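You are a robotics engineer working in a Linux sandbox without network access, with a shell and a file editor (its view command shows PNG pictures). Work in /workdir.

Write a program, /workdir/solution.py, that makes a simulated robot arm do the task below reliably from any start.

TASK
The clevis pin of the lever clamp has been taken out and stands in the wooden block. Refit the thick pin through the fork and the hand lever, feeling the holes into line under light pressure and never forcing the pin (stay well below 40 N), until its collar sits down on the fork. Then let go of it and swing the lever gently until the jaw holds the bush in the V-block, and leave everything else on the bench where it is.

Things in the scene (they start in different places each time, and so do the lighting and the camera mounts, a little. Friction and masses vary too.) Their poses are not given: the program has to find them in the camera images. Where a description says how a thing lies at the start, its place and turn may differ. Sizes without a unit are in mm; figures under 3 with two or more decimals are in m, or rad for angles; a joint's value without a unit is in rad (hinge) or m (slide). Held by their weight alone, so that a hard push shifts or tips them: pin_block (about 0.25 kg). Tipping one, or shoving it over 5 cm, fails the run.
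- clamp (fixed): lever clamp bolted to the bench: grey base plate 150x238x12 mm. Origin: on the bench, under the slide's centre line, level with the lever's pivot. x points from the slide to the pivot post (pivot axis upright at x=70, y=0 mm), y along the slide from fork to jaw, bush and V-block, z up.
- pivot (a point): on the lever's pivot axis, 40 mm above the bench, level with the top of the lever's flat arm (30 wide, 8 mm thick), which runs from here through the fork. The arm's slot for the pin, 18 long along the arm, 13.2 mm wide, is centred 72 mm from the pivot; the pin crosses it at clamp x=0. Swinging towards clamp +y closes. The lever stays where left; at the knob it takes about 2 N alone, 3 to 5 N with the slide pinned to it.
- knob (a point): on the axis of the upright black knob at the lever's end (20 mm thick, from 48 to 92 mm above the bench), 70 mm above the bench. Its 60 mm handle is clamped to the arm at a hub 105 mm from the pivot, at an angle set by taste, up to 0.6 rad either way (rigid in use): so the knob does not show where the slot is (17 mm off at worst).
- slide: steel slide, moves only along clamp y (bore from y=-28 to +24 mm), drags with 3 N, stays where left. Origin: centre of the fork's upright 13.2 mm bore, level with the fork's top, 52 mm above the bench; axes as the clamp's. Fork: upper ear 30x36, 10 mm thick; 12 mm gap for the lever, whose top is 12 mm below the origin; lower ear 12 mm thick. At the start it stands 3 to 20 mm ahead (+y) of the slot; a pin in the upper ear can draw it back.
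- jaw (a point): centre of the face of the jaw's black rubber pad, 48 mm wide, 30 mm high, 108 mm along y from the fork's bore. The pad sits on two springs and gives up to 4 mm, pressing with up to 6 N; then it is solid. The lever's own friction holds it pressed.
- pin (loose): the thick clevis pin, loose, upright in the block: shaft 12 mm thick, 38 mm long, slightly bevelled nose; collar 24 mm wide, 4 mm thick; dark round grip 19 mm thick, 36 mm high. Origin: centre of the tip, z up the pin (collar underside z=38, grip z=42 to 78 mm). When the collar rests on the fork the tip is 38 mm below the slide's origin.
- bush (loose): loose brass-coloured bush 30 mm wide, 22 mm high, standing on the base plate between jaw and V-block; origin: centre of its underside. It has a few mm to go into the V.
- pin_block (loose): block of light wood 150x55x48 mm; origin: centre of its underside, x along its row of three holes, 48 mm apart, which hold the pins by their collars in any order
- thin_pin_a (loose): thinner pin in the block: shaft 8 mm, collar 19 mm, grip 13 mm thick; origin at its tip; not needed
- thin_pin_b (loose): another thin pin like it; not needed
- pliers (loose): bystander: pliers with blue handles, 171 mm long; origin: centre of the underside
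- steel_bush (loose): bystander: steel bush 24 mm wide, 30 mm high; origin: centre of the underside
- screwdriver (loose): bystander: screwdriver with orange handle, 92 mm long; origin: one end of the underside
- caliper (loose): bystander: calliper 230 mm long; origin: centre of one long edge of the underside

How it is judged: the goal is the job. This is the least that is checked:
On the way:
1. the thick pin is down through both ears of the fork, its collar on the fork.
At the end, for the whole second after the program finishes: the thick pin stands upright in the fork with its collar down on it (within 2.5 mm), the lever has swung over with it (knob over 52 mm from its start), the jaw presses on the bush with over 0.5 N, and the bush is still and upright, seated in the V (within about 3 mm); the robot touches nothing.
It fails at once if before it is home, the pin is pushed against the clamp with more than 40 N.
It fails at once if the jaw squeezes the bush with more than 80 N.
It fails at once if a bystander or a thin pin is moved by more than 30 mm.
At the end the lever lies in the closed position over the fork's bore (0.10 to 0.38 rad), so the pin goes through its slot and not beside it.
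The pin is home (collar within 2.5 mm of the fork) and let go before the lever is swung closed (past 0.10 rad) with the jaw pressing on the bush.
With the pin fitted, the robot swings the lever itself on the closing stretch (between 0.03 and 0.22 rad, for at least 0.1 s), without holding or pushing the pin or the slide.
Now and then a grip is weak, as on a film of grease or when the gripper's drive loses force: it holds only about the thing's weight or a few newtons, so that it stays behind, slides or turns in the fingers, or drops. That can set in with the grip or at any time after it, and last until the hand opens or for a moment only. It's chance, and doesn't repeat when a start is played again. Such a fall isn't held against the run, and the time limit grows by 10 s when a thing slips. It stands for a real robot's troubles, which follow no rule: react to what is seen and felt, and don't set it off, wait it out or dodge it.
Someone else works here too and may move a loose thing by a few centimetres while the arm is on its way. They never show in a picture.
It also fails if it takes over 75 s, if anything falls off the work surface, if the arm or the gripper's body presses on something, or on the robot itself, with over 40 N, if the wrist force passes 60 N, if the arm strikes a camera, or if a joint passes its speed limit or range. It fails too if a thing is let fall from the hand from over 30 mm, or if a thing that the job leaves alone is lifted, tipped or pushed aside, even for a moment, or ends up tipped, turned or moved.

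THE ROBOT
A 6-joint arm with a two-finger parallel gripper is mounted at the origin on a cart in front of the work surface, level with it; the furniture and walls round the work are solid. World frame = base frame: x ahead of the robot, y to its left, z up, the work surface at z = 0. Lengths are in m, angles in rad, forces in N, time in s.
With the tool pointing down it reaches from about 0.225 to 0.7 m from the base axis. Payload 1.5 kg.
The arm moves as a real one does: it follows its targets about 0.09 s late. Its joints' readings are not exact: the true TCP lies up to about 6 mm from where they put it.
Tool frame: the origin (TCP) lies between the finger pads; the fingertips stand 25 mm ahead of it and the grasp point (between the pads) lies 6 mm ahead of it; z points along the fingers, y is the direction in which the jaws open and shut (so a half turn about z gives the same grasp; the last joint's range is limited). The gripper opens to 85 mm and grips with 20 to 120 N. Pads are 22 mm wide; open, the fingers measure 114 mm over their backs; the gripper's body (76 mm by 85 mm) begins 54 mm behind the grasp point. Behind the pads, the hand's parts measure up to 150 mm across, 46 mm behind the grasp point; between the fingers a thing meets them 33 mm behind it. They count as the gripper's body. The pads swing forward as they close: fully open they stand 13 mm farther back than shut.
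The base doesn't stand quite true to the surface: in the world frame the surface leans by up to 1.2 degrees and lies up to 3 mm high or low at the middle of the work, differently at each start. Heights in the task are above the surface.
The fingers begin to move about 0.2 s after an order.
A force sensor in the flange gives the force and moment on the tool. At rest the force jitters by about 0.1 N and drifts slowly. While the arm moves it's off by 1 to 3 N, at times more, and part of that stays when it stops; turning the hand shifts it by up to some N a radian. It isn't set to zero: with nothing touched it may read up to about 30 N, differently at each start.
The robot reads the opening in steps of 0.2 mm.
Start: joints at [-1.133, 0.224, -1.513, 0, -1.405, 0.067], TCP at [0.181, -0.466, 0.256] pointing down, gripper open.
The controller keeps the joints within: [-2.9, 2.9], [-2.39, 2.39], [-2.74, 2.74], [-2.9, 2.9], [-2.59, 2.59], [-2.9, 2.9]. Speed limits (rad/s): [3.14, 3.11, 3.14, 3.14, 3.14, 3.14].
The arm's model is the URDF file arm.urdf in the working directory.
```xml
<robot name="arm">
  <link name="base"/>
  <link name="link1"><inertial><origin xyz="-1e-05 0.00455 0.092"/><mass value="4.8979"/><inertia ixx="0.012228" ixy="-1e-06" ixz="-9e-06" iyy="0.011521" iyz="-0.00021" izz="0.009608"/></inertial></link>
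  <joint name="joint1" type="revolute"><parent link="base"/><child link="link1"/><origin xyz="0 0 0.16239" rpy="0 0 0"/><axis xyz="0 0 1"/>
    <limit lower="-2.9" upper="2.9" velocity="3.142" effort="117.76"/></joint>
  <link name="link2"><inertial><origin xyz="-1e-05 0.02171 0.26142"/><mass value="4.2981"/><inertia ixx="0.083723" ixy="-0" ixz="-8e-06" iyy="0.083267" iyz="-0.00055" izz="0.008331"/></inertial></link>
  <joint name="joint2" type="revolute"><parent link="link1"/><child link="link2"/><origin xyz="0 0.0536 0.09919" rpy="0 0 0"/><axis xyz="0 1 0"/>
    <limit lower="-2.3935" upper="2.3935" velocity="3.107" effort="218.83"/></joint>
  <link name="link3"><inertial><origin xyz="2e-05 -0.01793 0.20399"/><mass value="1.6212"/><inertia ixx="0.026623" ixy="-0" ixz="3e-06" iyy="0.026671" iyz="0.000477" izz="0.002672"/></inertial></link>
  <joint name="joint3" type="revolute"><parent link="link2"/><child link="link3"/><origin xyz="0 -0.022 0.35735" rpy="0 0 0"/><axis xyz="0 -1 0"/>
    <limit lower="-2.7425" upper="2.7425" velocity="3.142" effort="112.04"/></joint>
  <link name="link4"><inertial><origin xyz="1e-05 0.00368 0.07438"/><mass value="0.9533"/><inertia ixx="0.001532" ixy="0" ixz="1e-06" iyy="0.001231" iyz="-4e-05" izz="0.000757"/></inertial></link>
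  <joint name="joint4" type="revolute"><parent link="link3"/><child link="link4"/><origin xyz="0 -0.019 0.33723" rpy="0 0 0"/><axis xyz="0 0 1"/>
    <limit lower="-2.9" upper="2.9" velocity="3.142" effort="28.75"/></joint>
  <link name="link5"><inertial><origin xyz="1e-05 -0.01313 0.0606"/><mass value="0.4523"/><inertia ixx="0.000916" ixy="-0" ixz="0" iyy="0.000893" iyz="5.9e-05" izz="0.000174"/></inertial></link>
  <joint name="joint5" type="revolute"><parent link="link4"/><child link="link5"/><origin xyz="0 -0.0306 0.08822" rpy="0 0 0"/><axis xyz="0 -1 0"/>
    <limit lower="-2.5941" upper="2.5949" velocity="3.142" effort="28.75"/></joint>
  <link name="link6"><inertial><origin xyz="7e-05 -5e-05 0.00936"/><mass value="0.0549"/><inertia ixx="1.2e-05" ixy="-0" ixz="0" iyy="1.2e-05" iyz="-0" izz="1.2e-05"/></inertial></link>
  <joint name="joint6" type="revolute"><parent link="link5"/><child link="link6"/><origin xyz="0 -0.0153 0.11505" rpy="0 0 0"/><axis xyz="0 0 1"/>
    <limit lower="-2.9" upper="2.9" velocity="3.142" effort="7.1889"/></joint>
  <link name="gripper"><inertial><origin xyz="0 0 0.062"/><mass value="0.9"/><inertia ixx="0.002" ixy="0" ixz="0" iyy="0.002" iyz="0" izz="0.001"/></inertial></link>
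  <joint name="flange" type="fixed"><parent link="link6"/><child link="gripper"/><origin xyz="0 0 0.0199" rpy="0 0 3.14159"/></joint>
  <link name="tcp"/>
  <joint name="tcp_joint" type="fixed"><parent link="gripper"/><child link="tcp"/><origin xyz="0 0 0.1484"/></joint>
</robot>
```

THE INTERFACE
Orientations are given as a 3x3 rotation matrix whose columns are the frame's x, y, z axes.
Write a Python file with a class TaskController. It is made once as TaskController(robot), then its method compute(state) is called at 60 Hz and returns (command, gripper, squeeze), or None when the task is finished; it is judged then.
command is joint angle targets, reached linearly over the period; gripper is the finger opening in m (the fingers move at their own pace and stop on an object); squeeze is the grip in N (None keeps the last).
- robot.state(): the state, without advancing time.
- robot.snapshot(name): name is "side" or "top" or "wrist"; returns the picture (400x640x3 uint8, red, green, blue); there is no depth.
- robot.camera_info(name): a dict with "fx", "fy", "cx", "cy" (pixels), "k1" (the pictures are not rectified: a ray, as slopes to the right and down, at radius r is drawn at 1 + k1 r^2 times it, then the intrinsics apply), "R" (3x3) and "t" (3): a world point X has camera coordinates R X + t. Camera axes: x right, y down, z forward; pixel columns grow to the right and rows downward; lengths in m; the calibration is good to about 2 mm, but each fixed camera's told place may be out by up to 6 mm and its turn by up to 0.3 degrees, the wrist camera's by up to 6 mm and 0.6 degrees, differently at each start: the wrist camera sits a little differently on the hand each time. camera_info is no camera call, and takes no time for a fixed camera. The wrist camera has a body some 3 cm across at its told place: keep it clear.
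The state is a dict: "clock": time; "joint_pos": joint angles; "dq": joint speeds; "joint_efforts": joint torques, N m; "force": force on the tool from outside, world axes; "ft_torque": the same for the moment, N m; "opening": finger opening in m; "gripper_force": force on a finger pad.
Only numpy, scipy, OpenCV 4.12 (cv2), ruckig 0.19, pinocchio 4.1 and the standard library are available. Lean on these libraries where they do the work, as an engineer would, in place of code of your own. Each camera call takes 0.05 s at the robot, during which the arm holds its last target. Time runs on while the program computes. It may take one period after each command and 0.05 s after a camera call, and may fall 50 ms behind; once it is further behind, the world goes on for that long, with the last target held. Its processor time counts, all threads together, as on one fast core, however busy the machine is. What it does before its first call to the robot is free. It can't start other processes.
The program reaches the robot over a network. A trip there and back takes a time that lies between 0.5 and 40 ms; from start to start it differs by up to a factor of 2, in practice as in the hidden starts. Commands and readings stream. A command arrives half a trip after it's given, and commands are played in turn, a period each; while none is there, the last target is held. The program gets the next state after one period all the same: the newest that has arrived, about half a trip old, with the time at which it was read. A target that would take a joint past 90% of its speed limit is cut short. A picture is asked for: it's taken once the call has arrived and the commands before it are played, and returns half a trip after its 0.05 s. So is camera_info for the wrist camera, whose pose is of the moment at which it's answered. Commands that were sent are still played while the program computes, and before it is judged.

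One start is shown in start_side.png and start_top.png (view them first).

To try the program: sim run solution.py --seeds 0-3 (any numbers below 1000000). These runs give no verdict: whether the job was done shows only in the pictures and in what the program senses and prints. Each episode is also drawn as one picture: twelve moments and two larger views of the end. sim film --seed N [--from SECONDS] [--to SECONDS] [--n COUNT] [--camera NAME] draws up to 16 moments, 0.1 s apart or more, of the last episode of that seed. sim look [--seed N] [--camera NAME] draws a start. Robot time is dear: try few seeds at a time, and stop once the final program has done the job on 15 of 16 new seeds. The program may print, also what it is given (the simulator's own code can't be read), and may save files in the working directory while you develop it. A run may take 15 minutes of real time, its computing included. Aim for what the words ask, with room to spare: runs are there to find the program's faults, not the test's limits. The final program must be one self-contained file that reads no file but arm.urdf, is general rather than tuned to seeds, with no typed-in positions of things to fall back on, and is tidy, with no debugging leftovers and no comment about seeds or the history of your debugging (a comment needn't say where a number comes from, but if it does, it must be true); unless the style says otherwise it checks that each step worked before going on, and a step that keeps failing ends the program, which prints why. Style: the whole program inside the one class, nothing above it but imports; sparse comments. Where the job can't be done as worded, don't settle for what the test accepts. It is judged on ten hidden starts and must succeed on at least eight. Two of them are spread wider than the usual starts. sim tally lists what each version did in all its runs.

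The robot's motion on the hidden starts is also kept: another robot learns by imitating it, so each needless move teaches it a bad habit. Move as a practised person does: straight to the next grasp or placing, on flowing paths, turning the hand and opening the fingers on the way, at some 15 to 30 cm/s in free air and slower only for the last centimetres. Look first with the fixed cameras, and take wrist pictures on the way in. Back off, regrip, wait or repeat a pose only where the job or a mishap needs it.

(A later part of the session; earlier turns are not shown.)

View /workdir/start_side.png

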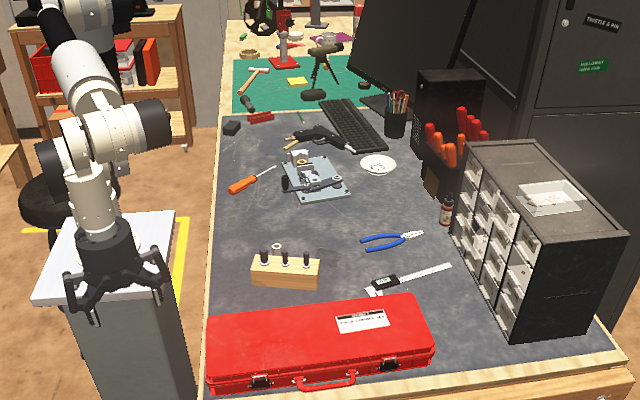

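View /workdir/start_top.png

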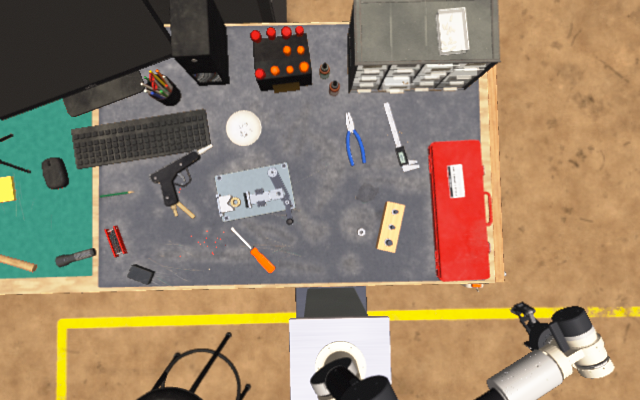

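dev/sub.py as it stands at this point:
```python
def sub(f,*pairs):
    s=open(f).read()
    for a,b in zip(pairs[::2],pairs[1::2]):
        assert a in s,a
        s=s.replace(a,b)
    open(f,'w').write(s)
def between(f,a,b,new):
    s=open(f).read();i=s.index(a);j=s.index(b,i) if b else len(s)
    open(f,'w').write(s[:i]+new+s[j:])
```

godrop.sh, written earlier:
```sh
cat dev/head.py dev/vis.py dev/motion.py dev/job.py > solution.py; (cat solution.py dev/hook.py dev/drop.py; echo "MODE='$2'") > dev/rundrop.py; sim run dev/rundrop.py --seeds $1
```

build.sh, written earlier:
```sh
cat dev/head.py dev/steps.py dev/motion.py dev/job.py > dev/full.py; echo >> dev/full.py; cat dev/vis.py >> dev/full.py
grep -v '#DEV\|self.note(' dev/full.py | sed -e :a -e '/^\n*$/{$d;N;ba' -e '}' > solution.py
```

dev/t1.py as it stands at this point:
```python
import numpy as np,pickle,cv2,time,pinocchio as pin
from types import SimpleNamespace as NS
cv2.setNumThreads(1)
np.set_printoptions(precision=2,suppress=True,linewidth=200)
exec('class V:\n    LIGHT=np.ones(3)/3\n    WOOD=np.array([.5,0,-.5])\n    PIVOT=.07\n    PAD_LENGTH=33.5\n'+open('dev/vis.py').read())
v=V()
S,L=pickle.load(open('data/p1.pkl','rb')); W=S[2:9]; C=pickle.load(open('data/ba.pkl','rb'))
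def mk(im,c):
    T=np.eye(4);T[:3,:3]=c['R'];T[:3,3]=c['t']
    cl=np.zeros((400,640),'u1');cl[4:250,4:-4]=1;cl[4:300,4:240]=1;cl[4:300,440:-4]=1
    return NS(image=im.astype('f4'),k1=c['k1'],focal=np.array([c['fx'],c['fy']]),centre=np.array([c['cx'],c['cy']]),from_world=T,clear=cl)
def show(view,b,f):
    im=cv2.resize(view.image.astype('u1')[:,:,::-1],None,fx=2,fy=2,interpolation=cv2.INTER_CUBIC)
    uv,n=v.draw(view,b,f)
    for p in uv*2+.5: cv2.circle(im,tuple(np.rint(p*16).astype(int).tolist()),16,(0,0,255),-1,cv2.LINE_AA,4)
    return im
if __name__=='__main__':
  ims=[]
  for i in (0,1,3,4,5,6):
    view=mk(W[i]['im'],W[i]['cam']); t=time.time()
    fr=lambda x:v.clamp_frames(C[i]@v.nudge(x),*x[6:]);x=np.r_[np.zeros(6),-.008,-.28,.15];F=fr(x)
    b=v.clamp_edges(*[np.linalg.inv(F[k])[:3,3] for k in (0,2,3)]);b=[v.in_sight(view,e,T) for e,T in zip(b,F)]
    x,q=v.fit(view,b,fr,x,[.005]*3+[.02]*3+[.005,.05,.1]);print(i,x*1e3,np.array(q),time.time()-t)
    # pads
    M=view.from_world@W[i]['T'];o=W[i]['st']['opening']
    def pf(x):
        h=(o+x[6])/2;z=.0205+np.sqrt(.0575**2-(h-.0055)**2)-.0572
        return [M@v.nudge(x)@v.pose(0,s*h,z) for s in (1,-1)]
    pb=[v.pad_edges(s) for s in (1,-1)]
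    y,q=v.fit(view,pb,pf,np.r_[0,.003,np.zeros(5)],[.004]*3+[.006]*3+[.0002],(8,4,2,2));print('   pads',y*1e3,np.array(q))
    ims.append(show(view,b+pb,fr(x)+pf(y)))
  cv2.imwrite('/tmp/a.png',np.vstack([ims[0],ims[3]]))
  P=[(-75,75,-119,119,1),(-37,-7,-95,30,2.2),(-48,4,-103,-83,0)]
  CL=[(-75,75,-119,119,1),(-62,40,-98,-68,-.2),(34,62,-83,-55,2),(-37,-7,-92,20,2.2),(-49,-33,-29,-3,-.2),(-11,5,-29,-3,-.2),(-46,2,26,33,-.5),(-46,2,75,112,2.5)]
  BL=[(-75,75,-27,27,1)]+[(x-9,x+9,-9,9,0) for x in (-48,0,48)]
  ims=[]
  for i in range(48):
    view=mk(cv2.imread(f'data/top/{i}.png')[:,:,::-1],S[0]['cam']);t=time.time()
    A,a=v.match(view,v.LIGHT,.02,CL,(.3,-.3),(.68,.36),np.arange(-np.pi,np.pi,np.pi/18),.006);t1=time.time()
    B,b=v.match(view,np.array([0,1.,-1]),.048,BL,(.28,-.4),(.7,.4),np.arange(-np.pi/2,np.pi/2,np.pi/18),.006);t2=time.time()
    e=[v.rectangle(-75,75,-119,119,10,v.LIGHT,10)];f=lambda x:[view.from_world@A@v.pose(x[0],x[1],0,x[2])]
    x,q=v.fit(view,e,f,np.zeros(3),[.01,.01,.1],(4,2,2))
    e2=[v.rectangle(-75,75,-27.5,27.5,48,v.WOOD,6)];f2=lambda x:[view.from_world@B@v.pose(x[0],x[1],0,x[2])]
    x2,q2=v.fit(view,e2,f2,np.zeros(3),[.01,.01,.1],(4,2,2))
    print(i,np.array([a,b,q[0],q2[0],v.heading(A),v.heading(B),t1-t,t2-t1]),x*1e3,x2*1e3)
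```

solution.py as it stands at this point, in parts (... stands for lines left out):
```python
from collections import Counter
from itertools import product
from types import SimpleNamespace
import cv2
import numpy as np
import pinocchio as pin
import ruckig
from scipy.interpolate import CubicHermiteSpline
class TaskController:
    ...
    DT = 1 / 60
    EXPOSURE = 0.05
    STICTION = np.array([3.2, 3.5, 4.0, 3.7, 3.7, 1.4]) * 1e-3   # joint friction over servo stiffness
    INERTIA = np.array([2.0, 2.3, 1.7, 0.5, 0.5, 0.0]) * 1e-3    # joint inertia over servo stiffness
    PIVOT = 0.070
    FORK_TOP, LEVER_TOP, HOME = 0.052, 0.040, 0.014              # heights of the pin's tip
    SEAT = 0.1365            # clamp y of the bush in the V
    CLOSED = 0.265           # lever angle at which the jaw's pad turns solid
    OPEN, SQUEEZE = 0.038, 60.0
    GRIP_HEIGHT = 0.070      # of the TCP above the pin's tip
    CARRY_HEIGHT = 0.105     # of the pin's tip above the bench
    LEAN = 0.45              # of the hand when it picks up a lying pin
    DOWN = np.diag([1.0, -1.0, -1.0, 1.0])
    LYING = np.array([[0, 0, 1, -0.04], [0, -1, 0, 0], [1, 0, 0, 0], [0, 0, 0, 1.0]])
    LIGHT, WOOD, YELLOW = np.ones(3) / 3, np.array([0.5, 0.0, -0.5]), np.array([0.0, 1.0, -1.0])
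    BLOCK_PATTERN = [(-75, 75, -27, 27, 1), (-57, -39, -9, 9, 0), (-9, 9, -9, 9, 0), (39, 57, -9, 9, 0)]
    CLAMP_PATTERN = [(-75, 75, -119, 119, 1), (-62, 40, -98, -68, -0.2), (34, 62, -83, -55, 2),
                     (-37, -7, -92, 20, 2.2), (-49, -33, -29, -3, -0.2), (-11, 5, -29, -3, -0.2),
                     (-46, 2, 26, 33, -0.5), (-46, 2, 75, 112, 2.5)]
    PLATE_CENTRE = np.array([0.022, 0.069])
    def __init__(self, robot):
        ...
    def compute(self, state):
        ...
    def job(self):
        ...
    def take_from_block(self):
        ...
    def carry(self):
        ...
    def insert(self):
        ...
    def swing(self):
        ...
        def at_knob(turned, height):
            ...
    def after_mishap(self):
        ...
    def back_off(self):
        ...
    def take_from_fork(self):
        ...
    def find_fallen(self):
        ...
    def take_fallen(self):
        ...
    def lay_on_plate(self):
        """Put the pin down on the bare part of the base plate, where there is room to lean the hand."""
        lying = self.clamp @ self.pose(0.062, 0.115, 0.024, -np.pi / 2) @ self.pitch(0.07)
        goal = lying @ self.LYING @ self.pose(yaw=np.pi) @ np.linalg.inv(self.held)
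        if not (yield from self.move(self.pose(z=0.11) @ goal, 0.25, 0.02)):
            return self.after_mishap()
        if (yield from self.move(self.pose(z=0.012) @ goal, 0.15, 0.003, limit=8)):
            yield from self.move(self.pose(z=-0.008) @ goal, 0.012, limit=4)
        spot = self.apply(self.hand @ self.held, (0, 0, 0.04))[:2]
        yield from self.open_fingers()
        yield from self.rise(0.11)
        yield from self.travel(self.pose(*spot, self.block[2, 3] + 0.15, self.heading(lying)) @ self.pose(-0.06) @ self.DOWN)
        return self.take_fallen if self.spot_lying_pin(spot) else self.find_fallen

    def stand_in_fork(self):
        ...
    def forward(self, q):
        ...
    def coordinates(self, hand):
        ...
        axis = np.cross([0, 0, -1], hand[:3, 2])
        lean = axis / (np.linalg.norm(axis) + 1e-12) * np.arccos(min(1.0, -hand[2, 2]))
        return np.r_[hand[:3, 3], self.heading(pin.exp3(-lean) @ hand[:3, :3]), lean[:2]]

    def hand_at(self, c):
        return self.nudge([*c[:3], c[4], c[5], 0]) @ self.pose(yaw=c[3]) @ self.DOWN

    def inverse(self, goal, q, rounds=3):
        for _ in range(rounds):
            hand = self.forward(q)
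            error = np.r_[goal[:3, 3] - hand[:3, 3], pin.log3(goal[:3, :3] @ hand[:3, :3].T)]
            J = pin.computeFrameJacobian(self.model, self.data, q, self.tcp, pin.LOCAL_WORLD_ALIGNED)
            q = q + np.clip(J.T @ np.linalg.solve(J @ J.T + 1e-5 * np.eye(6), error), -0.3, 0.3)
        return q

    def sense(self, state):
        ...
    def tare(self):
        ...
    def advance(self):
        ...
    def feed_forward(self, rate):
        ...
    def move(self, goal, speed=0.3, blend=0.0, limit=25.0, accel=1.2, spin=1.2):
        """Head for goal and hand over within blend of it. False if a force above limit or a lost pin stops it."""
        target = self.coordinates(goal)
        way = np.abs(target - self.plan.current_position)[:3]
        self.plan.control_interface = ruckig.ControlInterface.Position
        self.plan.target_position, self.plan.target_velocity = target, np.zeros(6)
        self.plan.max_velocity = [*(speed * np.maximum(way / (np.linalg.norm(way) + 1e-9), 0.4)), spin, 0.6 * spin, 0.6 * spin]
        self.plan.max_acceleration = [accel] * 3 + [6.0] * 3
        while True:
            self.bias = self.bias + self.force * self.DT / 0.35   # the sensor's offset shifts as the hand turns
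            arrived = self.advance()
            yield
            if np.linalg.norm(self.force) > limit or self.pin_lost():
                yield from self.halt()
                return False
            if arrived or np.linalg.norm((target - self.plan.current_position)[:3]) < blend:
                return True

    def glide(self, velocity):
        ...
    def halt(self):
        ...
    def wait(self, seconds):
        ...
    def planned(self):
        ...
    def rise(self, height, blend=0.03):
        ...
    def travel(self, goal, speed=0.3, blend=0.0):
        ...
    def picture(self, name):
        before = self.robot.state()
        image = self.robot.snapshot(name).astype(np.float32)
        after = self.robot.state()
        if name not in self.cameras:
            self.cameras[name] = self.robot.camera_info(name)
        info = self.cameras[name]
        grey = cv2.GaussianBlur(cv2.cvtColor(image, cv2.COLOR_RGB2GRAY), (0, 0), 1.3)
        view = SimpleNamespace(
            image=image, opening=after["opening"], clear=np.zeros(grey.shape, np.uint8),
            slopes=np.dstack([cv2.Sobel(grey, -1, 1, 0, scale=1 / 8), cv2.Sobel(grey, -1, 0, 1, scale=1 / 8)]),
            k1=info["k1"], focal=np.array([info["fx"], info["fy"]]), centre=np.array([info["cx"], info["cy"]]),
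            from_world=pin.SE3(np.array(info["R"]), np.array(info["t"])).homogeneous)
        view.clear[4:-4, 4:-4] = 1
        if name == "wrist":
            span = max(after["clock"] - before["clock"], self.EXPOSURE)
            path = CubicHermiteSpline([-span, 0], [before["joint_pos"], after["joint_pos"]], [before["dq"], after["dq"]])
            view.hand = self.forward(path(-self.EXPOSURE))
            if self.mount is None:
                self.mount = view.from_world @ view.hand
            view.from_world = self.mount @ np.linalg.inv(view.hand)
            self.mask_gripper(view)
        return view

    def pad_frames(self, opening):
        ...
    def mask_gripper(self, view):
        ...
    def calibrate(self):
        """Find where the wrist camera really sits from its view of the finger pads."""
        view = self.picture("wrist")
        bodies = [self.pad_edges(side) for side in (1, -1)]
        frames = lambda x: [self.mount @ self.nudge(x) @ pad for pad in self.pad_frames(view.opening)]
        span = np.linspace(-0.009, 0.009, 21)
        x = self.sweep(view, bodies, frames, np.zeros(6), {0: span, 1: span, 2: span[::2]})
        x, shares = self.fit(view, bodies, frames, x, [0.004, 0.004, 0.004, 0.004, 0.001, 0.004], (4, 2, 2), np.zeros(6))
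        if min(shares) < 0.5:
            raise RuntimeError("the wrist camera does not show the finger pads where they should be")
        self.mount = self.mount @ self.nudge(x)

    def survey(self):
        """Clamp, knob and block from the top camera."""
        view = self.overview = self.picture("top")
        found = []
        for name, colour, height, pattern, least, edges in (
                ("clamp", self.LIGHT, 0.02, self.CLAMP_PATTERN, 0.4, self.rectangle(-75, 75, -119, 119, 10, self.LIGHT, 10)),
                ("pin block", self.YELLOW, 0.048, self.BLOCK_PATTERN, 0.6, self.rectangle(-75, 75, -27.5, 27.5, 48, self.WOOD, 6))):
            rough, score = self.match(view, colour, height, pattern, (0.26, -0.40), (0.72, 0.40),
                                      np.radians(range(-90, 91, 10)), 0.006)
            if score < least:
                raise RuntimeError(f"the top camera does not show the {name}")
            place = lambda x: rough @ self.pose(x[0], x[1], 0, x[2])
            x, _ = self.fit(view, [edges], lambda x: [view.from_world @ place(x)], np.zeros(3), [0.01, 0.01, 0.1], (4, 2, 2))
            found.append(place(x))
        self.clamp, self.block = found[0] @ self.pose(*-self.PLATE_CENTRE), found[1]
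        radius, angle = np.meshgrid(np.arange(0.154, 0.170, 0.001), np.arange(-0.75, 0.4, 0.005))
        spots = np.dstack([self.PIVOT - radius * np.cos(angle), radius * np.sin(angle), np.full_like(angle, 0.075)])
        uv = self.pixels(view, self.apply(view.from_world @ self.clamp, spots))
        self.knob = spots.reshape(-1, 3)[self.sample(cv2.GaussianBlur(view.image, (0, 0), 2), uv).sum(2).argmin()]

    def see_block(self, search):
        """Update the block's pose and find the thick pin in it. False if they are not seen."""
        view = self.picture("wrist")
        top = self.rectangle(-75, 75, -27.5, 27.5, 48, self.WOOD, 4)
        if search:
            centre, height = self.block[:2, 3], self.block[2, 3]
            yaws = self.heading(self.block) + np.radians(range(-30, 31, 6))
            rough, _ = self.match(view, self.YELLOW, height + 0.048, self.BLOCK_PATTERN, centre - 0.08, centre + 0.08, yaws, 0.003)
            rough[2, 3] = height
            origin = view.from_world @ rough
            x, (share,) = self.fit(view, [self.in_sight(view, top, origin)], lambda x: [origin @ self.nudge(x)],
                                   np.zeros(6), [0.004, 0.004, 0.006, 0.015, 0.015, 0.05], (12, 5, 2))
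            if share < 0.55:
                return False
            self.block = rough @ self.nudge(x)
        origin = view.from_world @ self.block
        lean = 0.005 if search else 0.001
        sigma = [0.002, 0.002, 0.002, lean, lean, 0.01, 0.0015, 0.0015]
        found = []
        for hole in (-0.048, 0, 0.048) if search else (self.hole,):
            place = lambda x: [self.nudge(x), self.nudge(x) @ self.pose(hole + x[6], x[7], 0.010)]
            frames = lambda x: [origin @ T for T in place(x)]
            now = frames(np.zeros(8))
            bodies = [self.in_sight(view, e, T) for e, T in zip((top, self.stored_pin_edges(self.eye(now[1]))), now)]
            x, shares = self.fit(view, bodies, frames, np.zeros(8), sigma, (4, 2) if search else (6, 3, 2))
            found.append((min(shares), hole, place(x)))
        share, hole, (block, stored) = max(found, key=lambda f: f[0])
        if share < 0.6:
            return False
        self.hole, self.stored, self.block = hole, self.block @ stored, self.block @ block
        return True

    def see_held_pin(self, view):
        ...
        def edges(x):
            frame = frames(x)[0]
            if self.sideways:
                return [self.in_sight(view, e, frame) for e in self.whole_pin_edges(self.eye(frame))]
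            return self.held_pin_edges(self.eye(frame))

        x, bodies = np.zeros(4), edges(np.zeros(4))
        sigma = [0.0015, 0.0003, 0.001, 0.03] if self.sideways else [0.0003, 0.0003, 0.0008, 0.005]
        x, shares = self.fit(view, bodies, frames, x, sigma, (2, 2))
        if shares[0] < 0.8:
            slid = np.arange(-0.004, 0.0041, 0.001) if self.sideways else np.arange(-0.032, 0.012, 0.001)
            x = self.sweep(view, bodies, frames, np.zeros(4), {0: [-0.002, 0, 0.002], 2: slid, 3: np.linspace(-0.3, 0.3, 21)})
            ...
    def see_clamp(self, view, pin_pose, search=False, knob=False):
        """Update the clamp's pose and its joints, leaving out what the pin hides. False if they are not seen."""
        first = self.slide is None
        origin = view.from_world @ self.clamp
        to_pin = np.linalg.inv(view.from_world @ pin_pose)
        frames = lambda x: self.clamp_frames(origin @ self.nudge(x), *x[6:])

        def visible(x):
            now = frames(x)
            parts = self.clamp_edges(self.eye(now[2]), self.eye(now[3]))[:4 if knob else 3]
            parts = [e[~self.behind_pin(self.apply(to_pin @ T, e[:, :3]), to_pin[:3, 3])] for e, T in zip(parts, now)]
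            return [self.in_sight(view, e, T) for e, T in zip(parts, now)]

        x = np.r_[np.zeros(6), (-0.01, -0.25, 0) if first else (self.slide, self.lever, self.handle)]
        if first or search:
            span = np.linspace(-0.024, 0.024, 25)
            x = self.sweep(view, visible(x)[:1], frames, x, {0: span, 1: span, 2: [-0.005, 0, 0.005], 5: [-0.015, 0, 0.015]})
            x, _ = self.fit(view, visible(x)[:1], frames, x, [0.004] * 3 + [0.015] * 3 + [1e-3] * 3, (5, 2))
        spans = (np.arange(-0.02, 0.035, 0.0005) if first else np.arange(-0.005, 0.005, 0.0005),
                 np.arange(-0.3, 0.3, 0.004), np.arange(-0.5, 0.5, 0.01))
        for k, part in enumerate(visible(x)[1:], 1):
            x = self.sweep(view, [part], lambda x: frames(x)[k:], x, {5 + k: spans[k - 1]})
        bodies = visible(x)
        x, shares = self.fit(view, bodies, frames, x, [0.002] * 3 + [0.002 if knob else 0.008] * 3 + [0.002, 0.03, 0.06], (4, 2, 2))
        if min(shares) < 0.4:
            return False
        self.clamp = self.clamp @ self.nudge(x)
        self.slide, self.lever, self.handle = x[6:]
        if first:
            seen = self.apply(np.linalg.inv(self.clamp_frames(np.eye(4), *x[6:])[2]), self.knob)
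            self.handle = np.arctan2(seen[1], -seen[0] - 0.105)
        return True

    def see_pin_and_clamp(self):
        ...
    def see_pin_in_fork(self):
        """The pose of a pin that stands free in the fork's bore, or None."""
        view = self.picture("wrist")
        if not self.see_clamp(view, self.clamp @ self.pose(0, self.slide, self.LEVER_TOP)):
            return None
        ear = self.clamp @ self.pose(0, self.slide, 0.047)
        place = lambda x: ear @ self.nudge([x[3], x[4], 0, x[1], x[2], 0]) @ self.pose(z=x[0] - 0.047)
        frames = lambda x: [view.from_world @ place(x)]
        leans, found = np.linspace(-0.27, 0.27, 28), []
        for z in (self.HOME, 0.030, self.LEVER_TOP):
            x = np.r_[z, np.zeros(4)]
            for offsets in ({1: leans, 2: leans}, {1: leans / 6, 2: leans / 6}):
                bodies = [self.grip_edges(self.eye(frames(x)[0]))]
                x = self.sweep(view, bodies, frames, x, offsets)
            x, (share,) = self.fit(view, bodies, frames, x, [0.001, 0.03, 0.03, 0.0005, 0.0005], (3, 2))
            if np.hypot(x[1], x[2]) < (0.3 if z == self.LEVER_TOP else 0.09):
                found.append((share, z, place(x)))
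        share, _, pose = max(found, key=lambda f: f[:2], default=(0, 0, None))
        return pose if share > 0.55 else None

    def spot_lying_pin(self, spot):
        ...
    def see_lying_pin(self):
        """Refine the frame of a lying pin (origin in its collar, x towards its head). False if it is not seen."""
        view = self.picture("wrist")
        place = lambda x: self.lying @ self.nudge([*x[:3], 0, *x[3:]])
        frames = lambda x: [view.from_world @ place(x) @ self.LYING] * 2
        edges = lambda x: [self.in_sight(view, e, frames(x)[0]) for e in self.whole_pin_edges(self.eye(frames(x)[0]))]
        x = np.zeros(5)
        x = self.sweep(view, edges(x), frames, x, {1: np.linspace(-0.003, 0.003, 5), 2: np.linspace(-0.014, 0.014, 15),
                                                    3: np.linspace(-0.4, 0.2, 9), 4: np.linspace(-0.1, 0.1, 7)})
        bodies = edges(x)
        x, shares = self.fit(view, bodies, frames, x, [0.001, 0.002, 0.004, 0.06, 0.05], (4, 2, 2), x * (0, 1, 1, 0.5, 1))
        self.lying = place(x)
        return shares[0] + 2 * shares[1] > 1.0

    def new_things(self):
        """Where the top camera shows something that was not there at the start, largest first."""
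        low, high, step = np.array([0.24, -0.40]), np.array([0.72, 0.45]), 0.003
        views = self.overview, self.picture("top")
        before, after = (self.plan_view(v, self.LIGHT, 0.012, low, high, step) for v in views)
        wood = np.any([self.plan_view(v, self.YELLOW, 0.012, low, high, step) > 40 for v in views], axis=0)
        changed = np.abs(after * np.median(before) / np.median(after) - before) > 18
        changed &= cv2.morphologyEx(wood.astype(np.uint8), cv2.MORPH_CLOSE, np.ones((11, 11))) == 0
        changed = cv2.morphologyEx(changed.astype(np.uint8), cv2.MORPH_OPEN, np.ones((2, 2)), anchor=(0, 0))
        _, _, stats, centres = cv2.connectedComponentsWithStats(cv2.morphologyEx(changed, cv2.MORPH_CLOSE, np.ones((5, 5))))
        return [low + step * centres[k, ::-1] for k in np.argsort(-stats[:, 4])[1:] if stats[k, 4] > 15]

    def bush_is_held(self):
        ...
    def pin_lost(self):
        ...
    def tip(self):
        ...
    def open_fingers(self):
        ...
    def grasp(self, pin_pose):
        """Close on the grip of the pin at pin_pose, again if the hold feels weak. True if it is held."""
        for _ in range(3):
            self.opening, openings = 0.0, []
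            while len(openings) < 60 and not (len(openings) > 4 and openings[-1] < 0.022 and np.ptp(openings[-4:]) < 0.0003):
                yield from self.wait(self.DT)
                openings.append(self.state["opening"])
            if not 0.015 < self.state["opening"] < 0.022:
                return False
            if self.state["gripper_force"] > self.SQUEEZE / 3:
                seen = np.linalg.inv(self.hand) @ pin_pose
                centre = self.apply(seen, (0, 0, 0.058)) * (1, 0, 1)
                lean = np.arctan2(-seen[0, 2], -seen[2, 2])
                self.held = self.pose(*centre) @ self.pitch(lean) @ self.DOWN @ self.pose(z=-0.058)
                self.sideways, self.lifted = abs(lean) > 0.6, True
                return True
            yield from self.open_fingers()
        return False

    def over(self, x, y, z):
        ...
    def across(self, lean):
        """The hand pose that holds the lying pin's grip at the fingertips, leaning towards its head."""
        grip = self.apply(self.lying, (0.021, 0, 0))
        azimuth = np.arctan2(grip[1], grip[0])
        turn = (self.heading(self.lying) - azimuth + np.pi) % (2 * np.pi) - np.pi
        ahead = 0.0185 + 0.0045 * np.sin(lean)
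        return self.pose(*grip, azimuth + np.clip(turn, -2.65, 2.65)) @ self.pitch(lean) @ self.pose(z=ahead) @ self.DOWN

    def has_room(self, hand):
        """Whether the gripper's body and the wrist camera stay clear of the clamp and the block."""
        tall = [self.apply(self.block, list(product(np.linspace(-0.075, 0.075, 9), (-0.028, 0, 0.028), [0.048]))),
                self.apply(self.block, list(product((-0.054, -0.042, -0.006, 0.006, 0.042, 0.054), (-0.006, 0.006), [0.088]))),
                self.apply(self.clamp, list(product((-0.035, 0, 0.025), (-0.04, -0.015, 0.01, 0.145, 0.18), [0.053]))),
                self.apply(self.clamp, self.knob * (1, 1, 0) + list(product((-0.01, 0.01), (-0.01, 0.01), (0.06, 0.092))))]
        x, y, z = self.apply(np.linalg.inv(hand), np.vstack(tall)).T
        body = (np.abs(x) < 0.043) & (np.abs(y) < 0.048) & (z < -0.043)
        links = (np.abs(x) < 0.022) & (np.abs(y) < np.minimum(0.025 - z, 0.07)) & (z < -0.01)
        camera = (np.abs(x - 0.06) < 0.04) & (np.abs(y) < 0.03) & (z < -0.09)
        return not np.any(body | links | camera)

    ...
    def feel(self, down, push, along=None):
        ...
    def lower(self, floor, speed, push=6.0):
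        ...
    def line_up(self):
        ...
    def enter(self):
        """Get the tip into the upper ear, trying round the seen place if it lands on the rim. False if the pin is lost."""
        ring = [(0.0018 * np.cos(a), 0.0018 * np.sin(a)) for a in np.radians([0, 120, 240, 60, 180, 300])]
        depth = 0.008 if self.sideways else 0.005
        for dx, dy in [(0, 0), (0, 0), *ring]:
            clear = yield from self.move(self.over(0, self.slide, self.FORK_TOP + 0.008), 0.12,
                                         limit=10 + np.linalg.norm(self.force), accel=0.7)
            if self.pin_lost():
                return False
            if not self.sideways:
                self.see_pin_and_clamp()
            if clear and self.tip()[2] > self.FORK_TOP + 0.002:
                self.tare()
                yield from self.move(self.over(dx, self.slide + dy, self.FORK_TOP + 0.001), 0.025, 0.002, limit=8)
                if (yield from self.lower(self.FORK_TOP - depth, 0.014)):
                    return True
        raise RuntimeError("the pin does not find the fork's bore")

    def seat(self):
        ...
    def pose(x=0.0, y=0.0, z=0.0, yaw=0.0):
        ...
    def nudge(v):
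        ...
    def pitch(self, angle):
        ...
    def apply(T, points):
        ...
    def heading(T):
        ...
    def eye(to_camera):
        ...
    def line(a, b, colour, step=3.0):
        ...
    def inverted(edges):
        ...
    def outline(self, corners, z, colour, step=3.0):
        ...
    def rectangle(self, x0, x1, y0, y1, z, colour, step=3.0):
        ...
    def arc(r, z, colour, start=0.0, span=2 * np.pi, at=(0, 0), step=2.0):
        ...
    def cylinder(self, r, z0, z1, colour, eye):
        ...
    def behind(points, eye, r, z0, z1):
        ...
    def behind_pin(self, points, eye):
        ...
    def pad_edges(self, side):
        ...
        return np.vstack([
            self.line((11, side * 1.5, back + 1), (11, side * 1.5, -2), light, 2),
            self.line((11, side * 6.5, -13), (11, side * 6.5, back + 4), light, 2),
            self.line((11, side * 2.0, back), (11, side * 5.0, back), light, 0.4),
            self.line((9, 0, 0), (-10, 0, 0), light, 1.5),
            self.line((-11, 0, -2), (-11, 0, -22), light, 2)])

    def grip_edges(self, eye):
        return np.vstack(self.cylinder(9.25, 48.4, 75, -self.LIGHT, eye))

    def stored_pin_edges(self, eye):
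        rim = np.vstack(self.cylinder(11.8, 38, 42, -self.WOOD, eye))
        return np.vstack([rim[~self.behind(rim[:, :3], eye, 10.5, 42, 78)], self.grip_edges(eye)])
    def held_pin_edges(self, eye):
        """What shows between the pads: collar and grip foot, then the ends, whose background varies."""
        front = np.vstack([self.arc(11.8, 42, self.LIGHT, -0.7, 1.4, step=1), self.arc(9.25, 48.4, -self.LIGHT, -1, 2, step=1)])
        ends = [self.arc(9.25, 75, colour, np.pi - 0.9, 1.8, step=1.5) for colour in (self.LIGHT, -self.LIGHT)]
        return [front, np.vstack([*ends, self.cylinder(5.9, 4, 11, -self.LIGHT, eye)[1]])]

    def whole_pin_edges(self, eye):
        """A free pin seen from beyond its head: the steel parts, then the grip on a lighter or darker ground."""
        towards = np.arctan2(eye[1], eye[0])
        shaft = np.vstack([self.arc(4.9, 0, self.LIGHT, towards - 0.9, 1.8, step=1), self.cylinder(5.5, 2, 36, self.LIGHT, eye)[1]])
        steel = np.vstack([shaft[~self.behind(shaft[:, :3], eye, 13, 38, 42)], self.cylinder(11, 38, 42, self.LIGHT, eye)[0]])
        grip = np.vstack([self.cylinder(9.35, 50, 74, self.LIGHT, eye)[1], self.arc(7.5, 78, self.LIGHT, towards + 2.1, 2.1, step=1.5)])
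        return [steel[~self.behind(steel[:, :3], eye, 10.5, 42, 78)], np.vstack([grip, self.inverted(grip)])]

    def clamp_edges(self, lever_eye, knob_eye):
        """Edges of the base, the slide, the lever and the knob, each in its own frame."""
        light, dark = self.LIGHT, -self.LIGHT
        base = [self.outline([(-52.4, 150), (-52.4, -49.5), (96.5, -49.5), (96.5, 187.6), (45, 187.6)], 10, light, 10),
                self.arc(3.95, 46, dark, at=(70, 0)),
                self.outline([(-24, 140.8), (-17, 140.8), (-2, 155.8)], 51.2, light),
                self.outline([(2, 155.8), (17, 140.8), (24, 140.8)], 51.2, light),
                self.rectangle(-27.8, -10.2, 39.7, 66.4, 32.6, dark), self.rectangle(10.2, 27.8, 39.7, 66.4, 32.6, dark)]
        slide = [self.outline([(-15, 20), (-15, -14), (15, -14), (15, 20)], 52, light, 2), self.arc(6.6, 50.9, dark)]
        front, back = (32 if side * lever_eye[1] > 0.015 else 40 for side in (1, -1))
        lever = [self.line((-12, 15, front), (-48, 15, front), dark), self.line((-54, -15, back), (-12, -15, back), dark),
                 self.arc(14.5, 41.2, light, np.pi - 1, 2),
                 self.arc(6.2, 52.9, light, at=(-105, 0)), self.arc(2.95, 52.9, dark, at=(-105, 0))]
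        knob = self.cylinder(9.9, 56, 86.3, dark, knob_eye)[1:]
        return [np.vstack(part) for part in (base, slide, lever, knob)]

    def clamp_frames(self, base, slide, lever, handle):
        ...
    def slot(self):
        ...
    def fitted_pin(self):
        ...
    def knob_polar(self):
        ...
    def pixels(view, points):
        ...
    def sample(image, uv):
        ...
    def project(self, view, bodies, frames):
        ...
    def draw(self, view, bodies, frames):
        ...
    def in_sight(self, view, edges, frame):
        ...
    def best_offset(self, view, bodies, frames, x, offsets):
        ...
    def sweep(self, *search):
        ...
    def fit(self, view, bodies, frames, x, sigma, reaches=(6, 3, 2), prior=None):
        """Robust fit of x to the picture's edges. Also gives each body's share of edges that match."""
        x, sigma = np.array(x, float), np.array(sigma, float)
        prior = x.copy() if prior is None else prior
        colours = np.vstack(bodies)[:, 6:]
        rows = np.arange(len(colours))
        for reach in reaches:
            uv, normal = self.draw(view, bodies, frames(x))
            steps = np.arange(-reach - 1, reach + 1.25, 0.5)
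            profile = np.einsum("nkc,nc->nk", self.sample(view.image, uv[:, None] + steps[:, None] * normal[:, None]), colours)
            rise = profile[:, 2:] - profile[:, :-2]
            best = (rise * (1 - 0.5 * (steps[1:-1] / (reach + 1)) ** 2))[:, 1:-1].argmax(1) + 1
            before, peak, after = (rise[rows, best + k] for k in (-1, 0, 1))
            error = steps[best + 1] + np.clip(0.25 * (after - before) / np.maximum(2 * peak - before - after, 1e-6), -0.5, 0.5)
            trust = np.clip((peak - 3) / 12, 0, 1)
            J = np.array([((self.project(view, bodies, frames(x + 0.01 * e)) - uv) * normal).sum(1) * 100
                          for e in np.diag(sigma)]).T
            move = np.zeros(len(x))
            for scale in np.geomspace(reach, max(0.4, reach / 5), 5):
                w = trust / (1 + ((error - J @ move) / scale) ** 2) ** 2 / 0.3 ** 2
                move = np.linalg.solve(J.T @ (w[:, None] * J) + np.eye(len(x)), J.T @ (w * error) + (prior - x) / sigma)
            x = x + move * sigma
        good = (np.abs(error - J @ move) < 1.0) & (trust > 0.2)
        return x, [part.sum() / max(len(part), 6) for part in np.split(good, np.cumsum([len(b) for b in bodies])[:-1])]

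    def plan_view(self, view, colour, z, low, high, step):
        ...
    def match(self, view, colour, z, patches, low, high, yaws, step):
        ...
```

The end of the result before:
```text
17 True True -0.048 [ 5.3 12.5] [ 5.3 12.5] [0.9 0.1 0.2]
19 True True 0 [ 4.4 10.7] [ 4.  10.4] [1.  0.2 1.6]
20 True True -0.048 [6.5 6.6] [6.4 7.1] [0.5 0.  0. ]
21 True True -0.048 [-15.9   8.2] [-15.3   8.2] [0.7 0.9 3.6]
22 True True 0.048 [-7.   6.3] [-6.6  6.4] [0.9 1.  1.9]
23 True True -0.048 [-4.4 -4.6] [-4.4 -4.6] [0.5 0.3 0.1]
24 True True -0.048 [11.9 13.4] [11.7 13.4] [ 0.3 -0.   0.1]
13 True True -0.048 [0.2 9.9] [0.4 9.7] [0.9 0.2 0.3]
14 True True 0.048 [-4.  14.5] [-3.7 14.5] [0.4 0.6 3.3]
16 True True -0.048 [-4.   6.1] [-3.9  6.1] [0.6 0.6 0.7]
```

```bash
cd /workdir; python3 - <<'E'
import sys;sys.path.insert(0,'dev')
from sub import *
sub('dev/steps.py',"        yield from self.travel(self.pose(*spot, self.block[2, 3] + 0.15, self.heading(lying)) @ self.pose(-0.06) @ self.DOWN)\n",
"        above = self.pose(*spot, self.block[2, 3] + 0.15, self.heading(lying))\n        yield from self.travel(above @ self.pose(-0.06) @ self.DOWN)\n")
sub('dev/motion.py',"        self.plan.max_velocity = [*(speed * np.maximum(way / (np.linalg.norm(way) + 1e-9), 0.4)), spin, 0.6 * spin, 0.6 * spin]\n",
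"        shares = np.maximum(way / (np.linalg.norm(way) + 1e-9), 0.4)\n        self.plan.max_velocity = [*(speed * shares), spin, 0.6 * spin, 0.6 * spin]\n",
"def inverse(self, goal, q, rounds=3):\n        for _ in range(rounds):","def inverse(self, goal, q):\n        for _ in range(3):")
sub('dev/job.py',
'''            path = CubicHermiteSpline([-span, 0], [before["joint_pos"], after["joint_pos"]], [before["dq"], after["dq"]])
''','''            path = CubicHermiteSpline([-span, 0], *([before[key], after[key]] for key in ("joint_pos", "dq")))
''',
"        x, shares = self.fit(view, bodies, frames, x, [0.004, 0.004, 0.004, 0.004, 0.001, 0.004], (4, 2, 2), np.zeros(6))",
"        x, shares = self.fit(view, bodies, frames, x, [0.004] * 4 + [0.001, 0.004], (4, 2, 2), np.zeros(6))",
'''        found = []
        for name, colour, height, pattern, least, edges in (
                ("clamp", self.LIGHT, 0.02, self.CLAMP_PATTERN, 0.4, self.rectangle(-75, 75, -119, 119, 10, self.LIGHT, 10)),
                ("pin block", self.YELLOW, 0.048, self.BLOCK_PATTERN, 0.6, self.rectangle(-75, 75, -27.5, 27.5, 48, self.WOOD, 6))):
''','''        plate = self.rectangle(-75, 75, -119, 119, 10, self.LIGHT, 10)
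        found = []
        for name, colour, height, pattern, least, edges in (
                ("clamp", self.LIGHT, 0.02, self.CLAMP_PATTERN, 0.4, plate),
                ("pin block", self.YELLOW, 0.048, self.BLOCK_PATTERN, 0.6, self.block_edges())):
''',
"            x, _ = self.fit(view, [edges], lambda x: [view.from_world @ place(x)], np.zeros(3), [0.01, 0.01, 0.1], (4, 2, 2))",
"            frames = lambda x: [view.from_world @ place(x)]\n            x, _ = self.fit(view, [edges], frames, np.zeros(3), [0.01, 0.01, 0.1], (4, 2, 2))",
"top = self.rectangle(-75, 75, -27.5, 27.5, 48, self.WOOD, 4)","top = self.block_edges()",
"self.BLOCK_PATTERN, centre - 0.08, centre + 0.08, yaws, 0.003)","self.BLOCK_PATTERN,\n                                  centre - 0.08, centre + 0.08, yaws, 0.003)",
"            x = self.sweep(view, bodies, frames, np.zeros(4), {0: [-0.002, 0, 0.002], 2: slid, 3: np.linspace(-0.3, 0.3, 21)})",
"            offsets = {0: [-0.002, 0, 0.002], 2: slid, 3: np.linspace(-0.3, 0.3, 21)}\n            x = self.sweep(view, bodies, frames, np.zeros(4), offsets)",
"            x = self.sweep(view, visible(x)[:1], frames, x, {0: span, 1: span, 2: [-0.005, 0, 0.005], 5: [-0.015, 0, 0.015]})",
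"            offsets = {0: span, 1: span, 2: [-0.005, 0, 0.005], 5: [-0.015, 0, 0.015]}\n            x = self.sweep(view, visible(x)[:1], frames, x, offsets)",
"        x, shares = self.fit(view, bodies, frames, x, [0.002] * 3 + [0.002 if knob else 0.008] * 3 + [0.002, 0.03, 0.06], (4, 2, 2))",
"        sigma = [0.002] * 3 + [0.002 if knob else 0.008] * 3 + [0.002, 0.03, 0.06]\n        x, shares = self.fit(view, bodies, frames, x, sigma, (4, 2, 2))",
'''        x = self.sweep(view, edges(x), frames, x, {1: np.linspace(-0.003, 0.003, 5), 2: np.linspace(-0.014, 0.014, 15),
                                                    3: np.linspace(-0.4, 0.2, 9), 4: np.linspace(-0.1, 0.1, 7)})
''','''        offsets = {1: np.linspace(-0.003, 0.003, 5), 2: np.linspace(-0.014, 0.014, 15),
                   3: np.linspace(-0.4, 0.2, 9), 4: np.linspace(-0.1, 0.1, 7)}
        x = self.sweep(view, edges(x), frames, x, offsets)
''',
"        x, shares = self.fit(view, bodies, frames, x, [0.001, 0.002, 0.004, 0.06, 0.05], (4, 2, 2), x * (0, 1, 1, 0.5, 1))",
"        sigma = [0.001, 0.002, 0.004, 0.06, 0.05]\n        x, shares = self.fit(view, bodies, frames, x, sigma, (4, 2, 2), x * (0, 1, 1, 0.5, 1))",
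"        _, _, stats, centres = cv2.connectedComponentsWithStats(cv2.morphologyEx(changed, cv2.MORPH_CLOSE, np.ones((5, 5))))",
"        changed = cv2.morphologyEx(changed, cv2.MORPH_CLOSE, np.ones((5, 5)))\n        _, _, stats, centres = cv2.connectedComponentsWithStats(changed)",
'''            while len(openings) < 60 and not (len(openings) > 4 and openings[-1] < 0.022 and np.ptp(openings[-4:]) < 0.0003):
                yield from self.wait(self.DT)
                openings.append(self.state["opening"])
''','''            while len(openings) < 60:
                yield from self.wait(self.DT)
                openings.append(self.state["opening"])
                if len(openings) > 4 and openings[-1] < 0.022 and np.ptp(openings[-4:]) < 0.0003:
                    break
''',
"        return self.pose(*grip, azimuth + np.clip(turn, -2.65, 2.65)) @ self.pitch(lean) @ self.pose(z=ahead) @ self.DOWN",
"        heading = azimuth + np.clip(turn, -2.65, 2.65)\n        return self.pose(*grip, heading) @ self.pitch(lean) @ self.pose(z=ahead) @ self.DOWN",
'''"""Get the tip into the upper ear, trying round the seen place if it lands on the rim. False if the pin is lost."""''','''"""Get the tip into the upper ear, searching round it after landing on the rim. False if the pin is lost."""''')
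between('dev/job.py',"        tall = [self.apply","        body =",'''        grid = lambda *axes: np.array(list(product(*axes))) / 1000
        tall = [self.apply(self.block, grid(np.linspace(-75, 75, 9), (-28, 0, 28), [48])),
                self.apply(self.block, grid((-54, -42, -6, 6, 42, 54), (-6, 6), [88])),
                self.apply(self.clamp, grid((-35, 0, 25), (-40, -15, 10, 145, 180), [53])),
                self.apply(self.clamp, self.knob * (1, 1, 0) + grid((-10, 10), (-10, 10), (60, 92)))]
        x, y, z = self.apply(np.linalg.inv(hand), np.vstack(tall)).T
''')
sub('dev/vis.py',"    def grip_edges(","    def block_edges(self):\n        return self.rectangle(-75, 75, -27.5, 27.5, 48, self.WOOD, 4)\n\n    def grip_edges(",
"np.vstack([self.arc(11.8, 42, self.LIGHT, -0.7, 1.4, step=1), self.arc(","np.vstack([self.arc(11.8, 42, self.LIGHT, -0.7, 1.4, step=1),\n                           self.arc(",
"1.8, step=1), self.cylinder(5.5","1.8, step=1),\n                           self.cylinder(5.5",
"13, 38, 42)], self.cylinder(11,","13, 38, 42)],\n                           self.cylinder(11,",
"eye)[1], self.arc(7.5","eye)[1],\n                          self.arc(7.5",
"32.6, dark), self.rectangle","32.6, dark),\n                self.rectangle",
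"front), dark), self.line","front), dark),\n                 self.line",
'''            profile = np.einsum("nkc,nc->nk", self.sample(view.image, uv[:, None] + steps[:, None] * normal[:, None]), colours)''',
'''            across = self.sample(view.image, uv[:, None] + steps[:, None] * normal[:, None])
            profile = np.einsum("nkc,nc->nk", across, colours)''',
"            error = steps[best + 1] + np.clip(0.25 * (after - before) / np.maximum(2 * peak - before - after, 1e-6), -0.5, 0.5)",
"            between = 0.25 * (after - before) / np.maximum(2 * peak - before - after, 1e-6)\n            error = steps[best + 1] + np.clip(between, -0.5, 0.5)")
E
sh dev/build.sh; awk 'length>120{print NR": "$0}' solution.py; F='block \[\|calib\|drawn'; sh dev/godrop.sh 8 carry | grep -v "$F";  sh dev/godrop.sh 10-11 carry | grep -v "$F"
```

```text
seed 8: ran (36.41 s, 0.52 s of it while the program computed)
  peaks (forces smoothed over 0.04 s; joint_speed as a share of its limit): {'wrist_N': 12.04, 'joint_speed': 0.58}
  printed:
    STEP take_from_block 0.0
    STEP carry 4.4917
    DROP carry 0.28 4.975
    The pin slipped out at 5.6 s
    STEP find_fallen 5.575
      11.05 spot [382.3 140.1  17.4 908.2] [0.87 0.   0.85]
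    STEP take_fallen 11.05
      12.39 lying [ -0.1  -0.2  -3.2 -20.8  -0.1] [0.93 0.5 ]
      16.92 held [ 0.3  0.1 -0.4 -3.7] [0.85 0.5 ]
    STEP stand_in_fork 16.9167
      17.94 clamp [   7.7    2.7   -0.     3.7   -3.6    7.8   -5.2 -254.4    0. ] [0.98 0.99 1.  ]
      20.38 clamp [  -3.9    4.    -4.8    3.5   17.3  -12.    -5.9 -263.8 -499.7] [0.67 1.   0.98]
    STEP take_from_fork 23.6667
      25.37 clamp [   3.6   -3.7    4.7   -1.2  -14.2   15.2   -5.3 -254.  -499.7] [0.91 0.94 1.  ]
      25.37 fork [  15.     3.4 -229.4   -1.3   -0.1] 0.47
      25.37 fork [ 32.6   2.2 -44.5  -0.1   0.2] 0.91
      25.37 fork [39.5 -2.9 14.9 -0.8  0.3] 0.98
      26.70 held [ 0.1 -0.   0.8 -3.2] [1.  0.5]
      26.70 clamp [  -0.4   -0.5   -0.3   -2.8   -0.5   -1.7   -5.1 -255.7 -499.7] [0.98 1.   1.  ]
    STEP insert 27.15
    stop 30.1167 [ 0.0001 -0.0175  0.0148] [-1.3776 -2.2304  8.9401]
      30.12 held [-0.2 -0.  -0.3  2.1] [1.   0.31]
      30.12 clamp [  -0.2   -0.2    0.    -0.6    0.5   -0.2  -17.1 -257.2 -499.7] [0.92 1.   1.  ]
    Pin home at 30.1 s
    STEP swing 30.5
      31.35 clamp [  -0.4   -0.2    0.8    0.    -1.     0.7  -17.  -253.5 -470.9] [0.89 1.   1.   0.89]
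    swung 34.1333 0.28519758465461315 [ -1.5603 -11.4053   1.2688]
      34.90 clamp [   1.4    1.7    0.5    4.1   -2.8   -0.    17.7  266.8 -470.9] [0.89 1.   1.  ]
      34.90 bush [-0.3 -0.6] 0.58
    Done: lever at 0.27 rad, bush 0.7 mm from its seat, pad pressed in 4.8 mm
    saved run_026_3257
1 run
seed 10: ran (58.76 s, 0.9 s of it while the program computed)
  peaks (forces smoothed over 0.04 s; joint_speed as a share of its limit): {'wrist_N': 28.93, 'joint_speed': 0.37}
  printed:
    STEP take_from_block 0.0
    STEP carry 4.05
    DROP carry 0.36 4.7333
    The pin slipped out at 5.5 s
    STEP find_fallen 5.55
      10.68 spot [ 531.1   -4.5    9.8 1494.7] [0.91 0.5  0.46]
    STEP take_fallen 10.675
      12.50 lying [  -0.6   -0.2    7.3 -289.9    0.1] [0.91 0.5 ]
      16.86 held [ -0.6   0.1  -0.  -13.7] [0.68 0.5 ]
    STEP lay_on_plate 16.8583
      22.88 spot [  632.2   187.6    18.6 -1773. ] [0.93 0.12 0.65]
    STEP take_fallen 22.8833
      24.06 lying [-0.2  1.1  7.5 59.2 -2. ] [0.79 0.5 ]
    STEP find_fallen 26.9833
      33.72 spot [  631.9   187.2    17.7 -1767.4] [0.91 0.15 0.65]
    STEP take_fallen 33.7167
      35.76 lying [ -0.1   1.2   8.5  34.9 -14.7] [0.71 0.5 ]
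    STEP find_fallen 38.75
      45.47 spot [  632.    187.     25.5 -1772.8] [0.83 0.   0.85]
    STEP take_fallen 45.4667
      47.50 lying [ 0.9  1.2  1.1  1.9 -6.9] [0.83 0.5 ]
    STEP find_fallen 50.4417
      57.19 spot [  631.9   187.1    18.5 -1769.3] [0.87 0.08 0.77]
    STEP take_fallen 57.1917
    Stopped: step 'take_fallen' keeps failing
    saved run_028_3286
seed 11: ran (32.85 s, 0.35 s of it while the program computed)
  peaks (forces smoothed over 0.04 s; joint_speed as a share of its limit): {'wrist_N': 16.1, 'joint_speed': 0.42}
  printed:
    STEP take_from_block 0.0
    STEP carry 4.1167
    DROP carry 0.61 4.9
      5.33 held [ -1.9   0.5 -25.2 126.2] [0.4  0.15]
      5.33 clamp [  13.3    2.5   -0.9    3.3  -18.8    5.4   -4.3 -290.9    0. ] [0.93 0.9  0.98]
    The pin slipped out at 5.6 s
    STEP take_from_fork 5.5583
      6.33 clamp [  -0.1    0.6    0.7    1.3    2.     2.2   -4.3 -290.1  489.7] [0.91 1.   1.  ]
      6.33 fork [ 13.7 176.2  56.    0.4   0.5] 0.15
      6.33 fork [ 30.1  94.4 144.2   0.1  -0.3] 0.11
      6.33 fork [ 40.   -2.6 129.2  -0.2   0.6] 0.26
    STEP find_fallen 6.325
      11.29 spot [ 452.4  107.     4.7 1159.5] [0.91 0.   0.77]
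    STEP take_fallen 11.2917
      12.84 lying [ -1.3   0.3   4.6 -20.1   0.2] [0.95 0.5 ]
      17.36 held [-0.   0.4 -0.6 -0.4] [0.96 0.5 ]
    STEP stand_in_fork 17.3583
      20.21 clamp [  -3.2    0.5   -5.    -2.9    8.6   -1.4   -4.4 -291.5  489.7] [0.6  0.97 0.85]
    rim 22.75 [ 0.0003 -0.0041  0.0441] [-2.6904  0.7039 12.3436]
    rim 24.45 [ 0.0004 -0.0041  0.0442] [-2.8621  0.8993 12.1997]
    rim 25.4167 [ 0.0029 -0.0047  0.056 ] [-3.6778  0.549  16.5461]
    rim 27.0167 [-0.0006 -0.0027  0.0441] [-2.2768 -0.3753 11.4943]
    rim 27.95 [-0.0002 -0.0063  0.0557] [ 0.4197  1.5862 13.5341]
    rim 28.8333 [ 0.0014 -0.0022  0.0556] [-2.6818 -0.574  15.3479]
    rim 30.5 [-0.0009 -0.0044  0.0441] [-1.2686  0.798  13.2671]
    rim 31.4667 [ 0.0014 -0.0066  0.0559] [-2.1402  2.0447 16.4191]
    Stopped: the pin does not find the fork's bore
    saved run_027_3287
2 run
```

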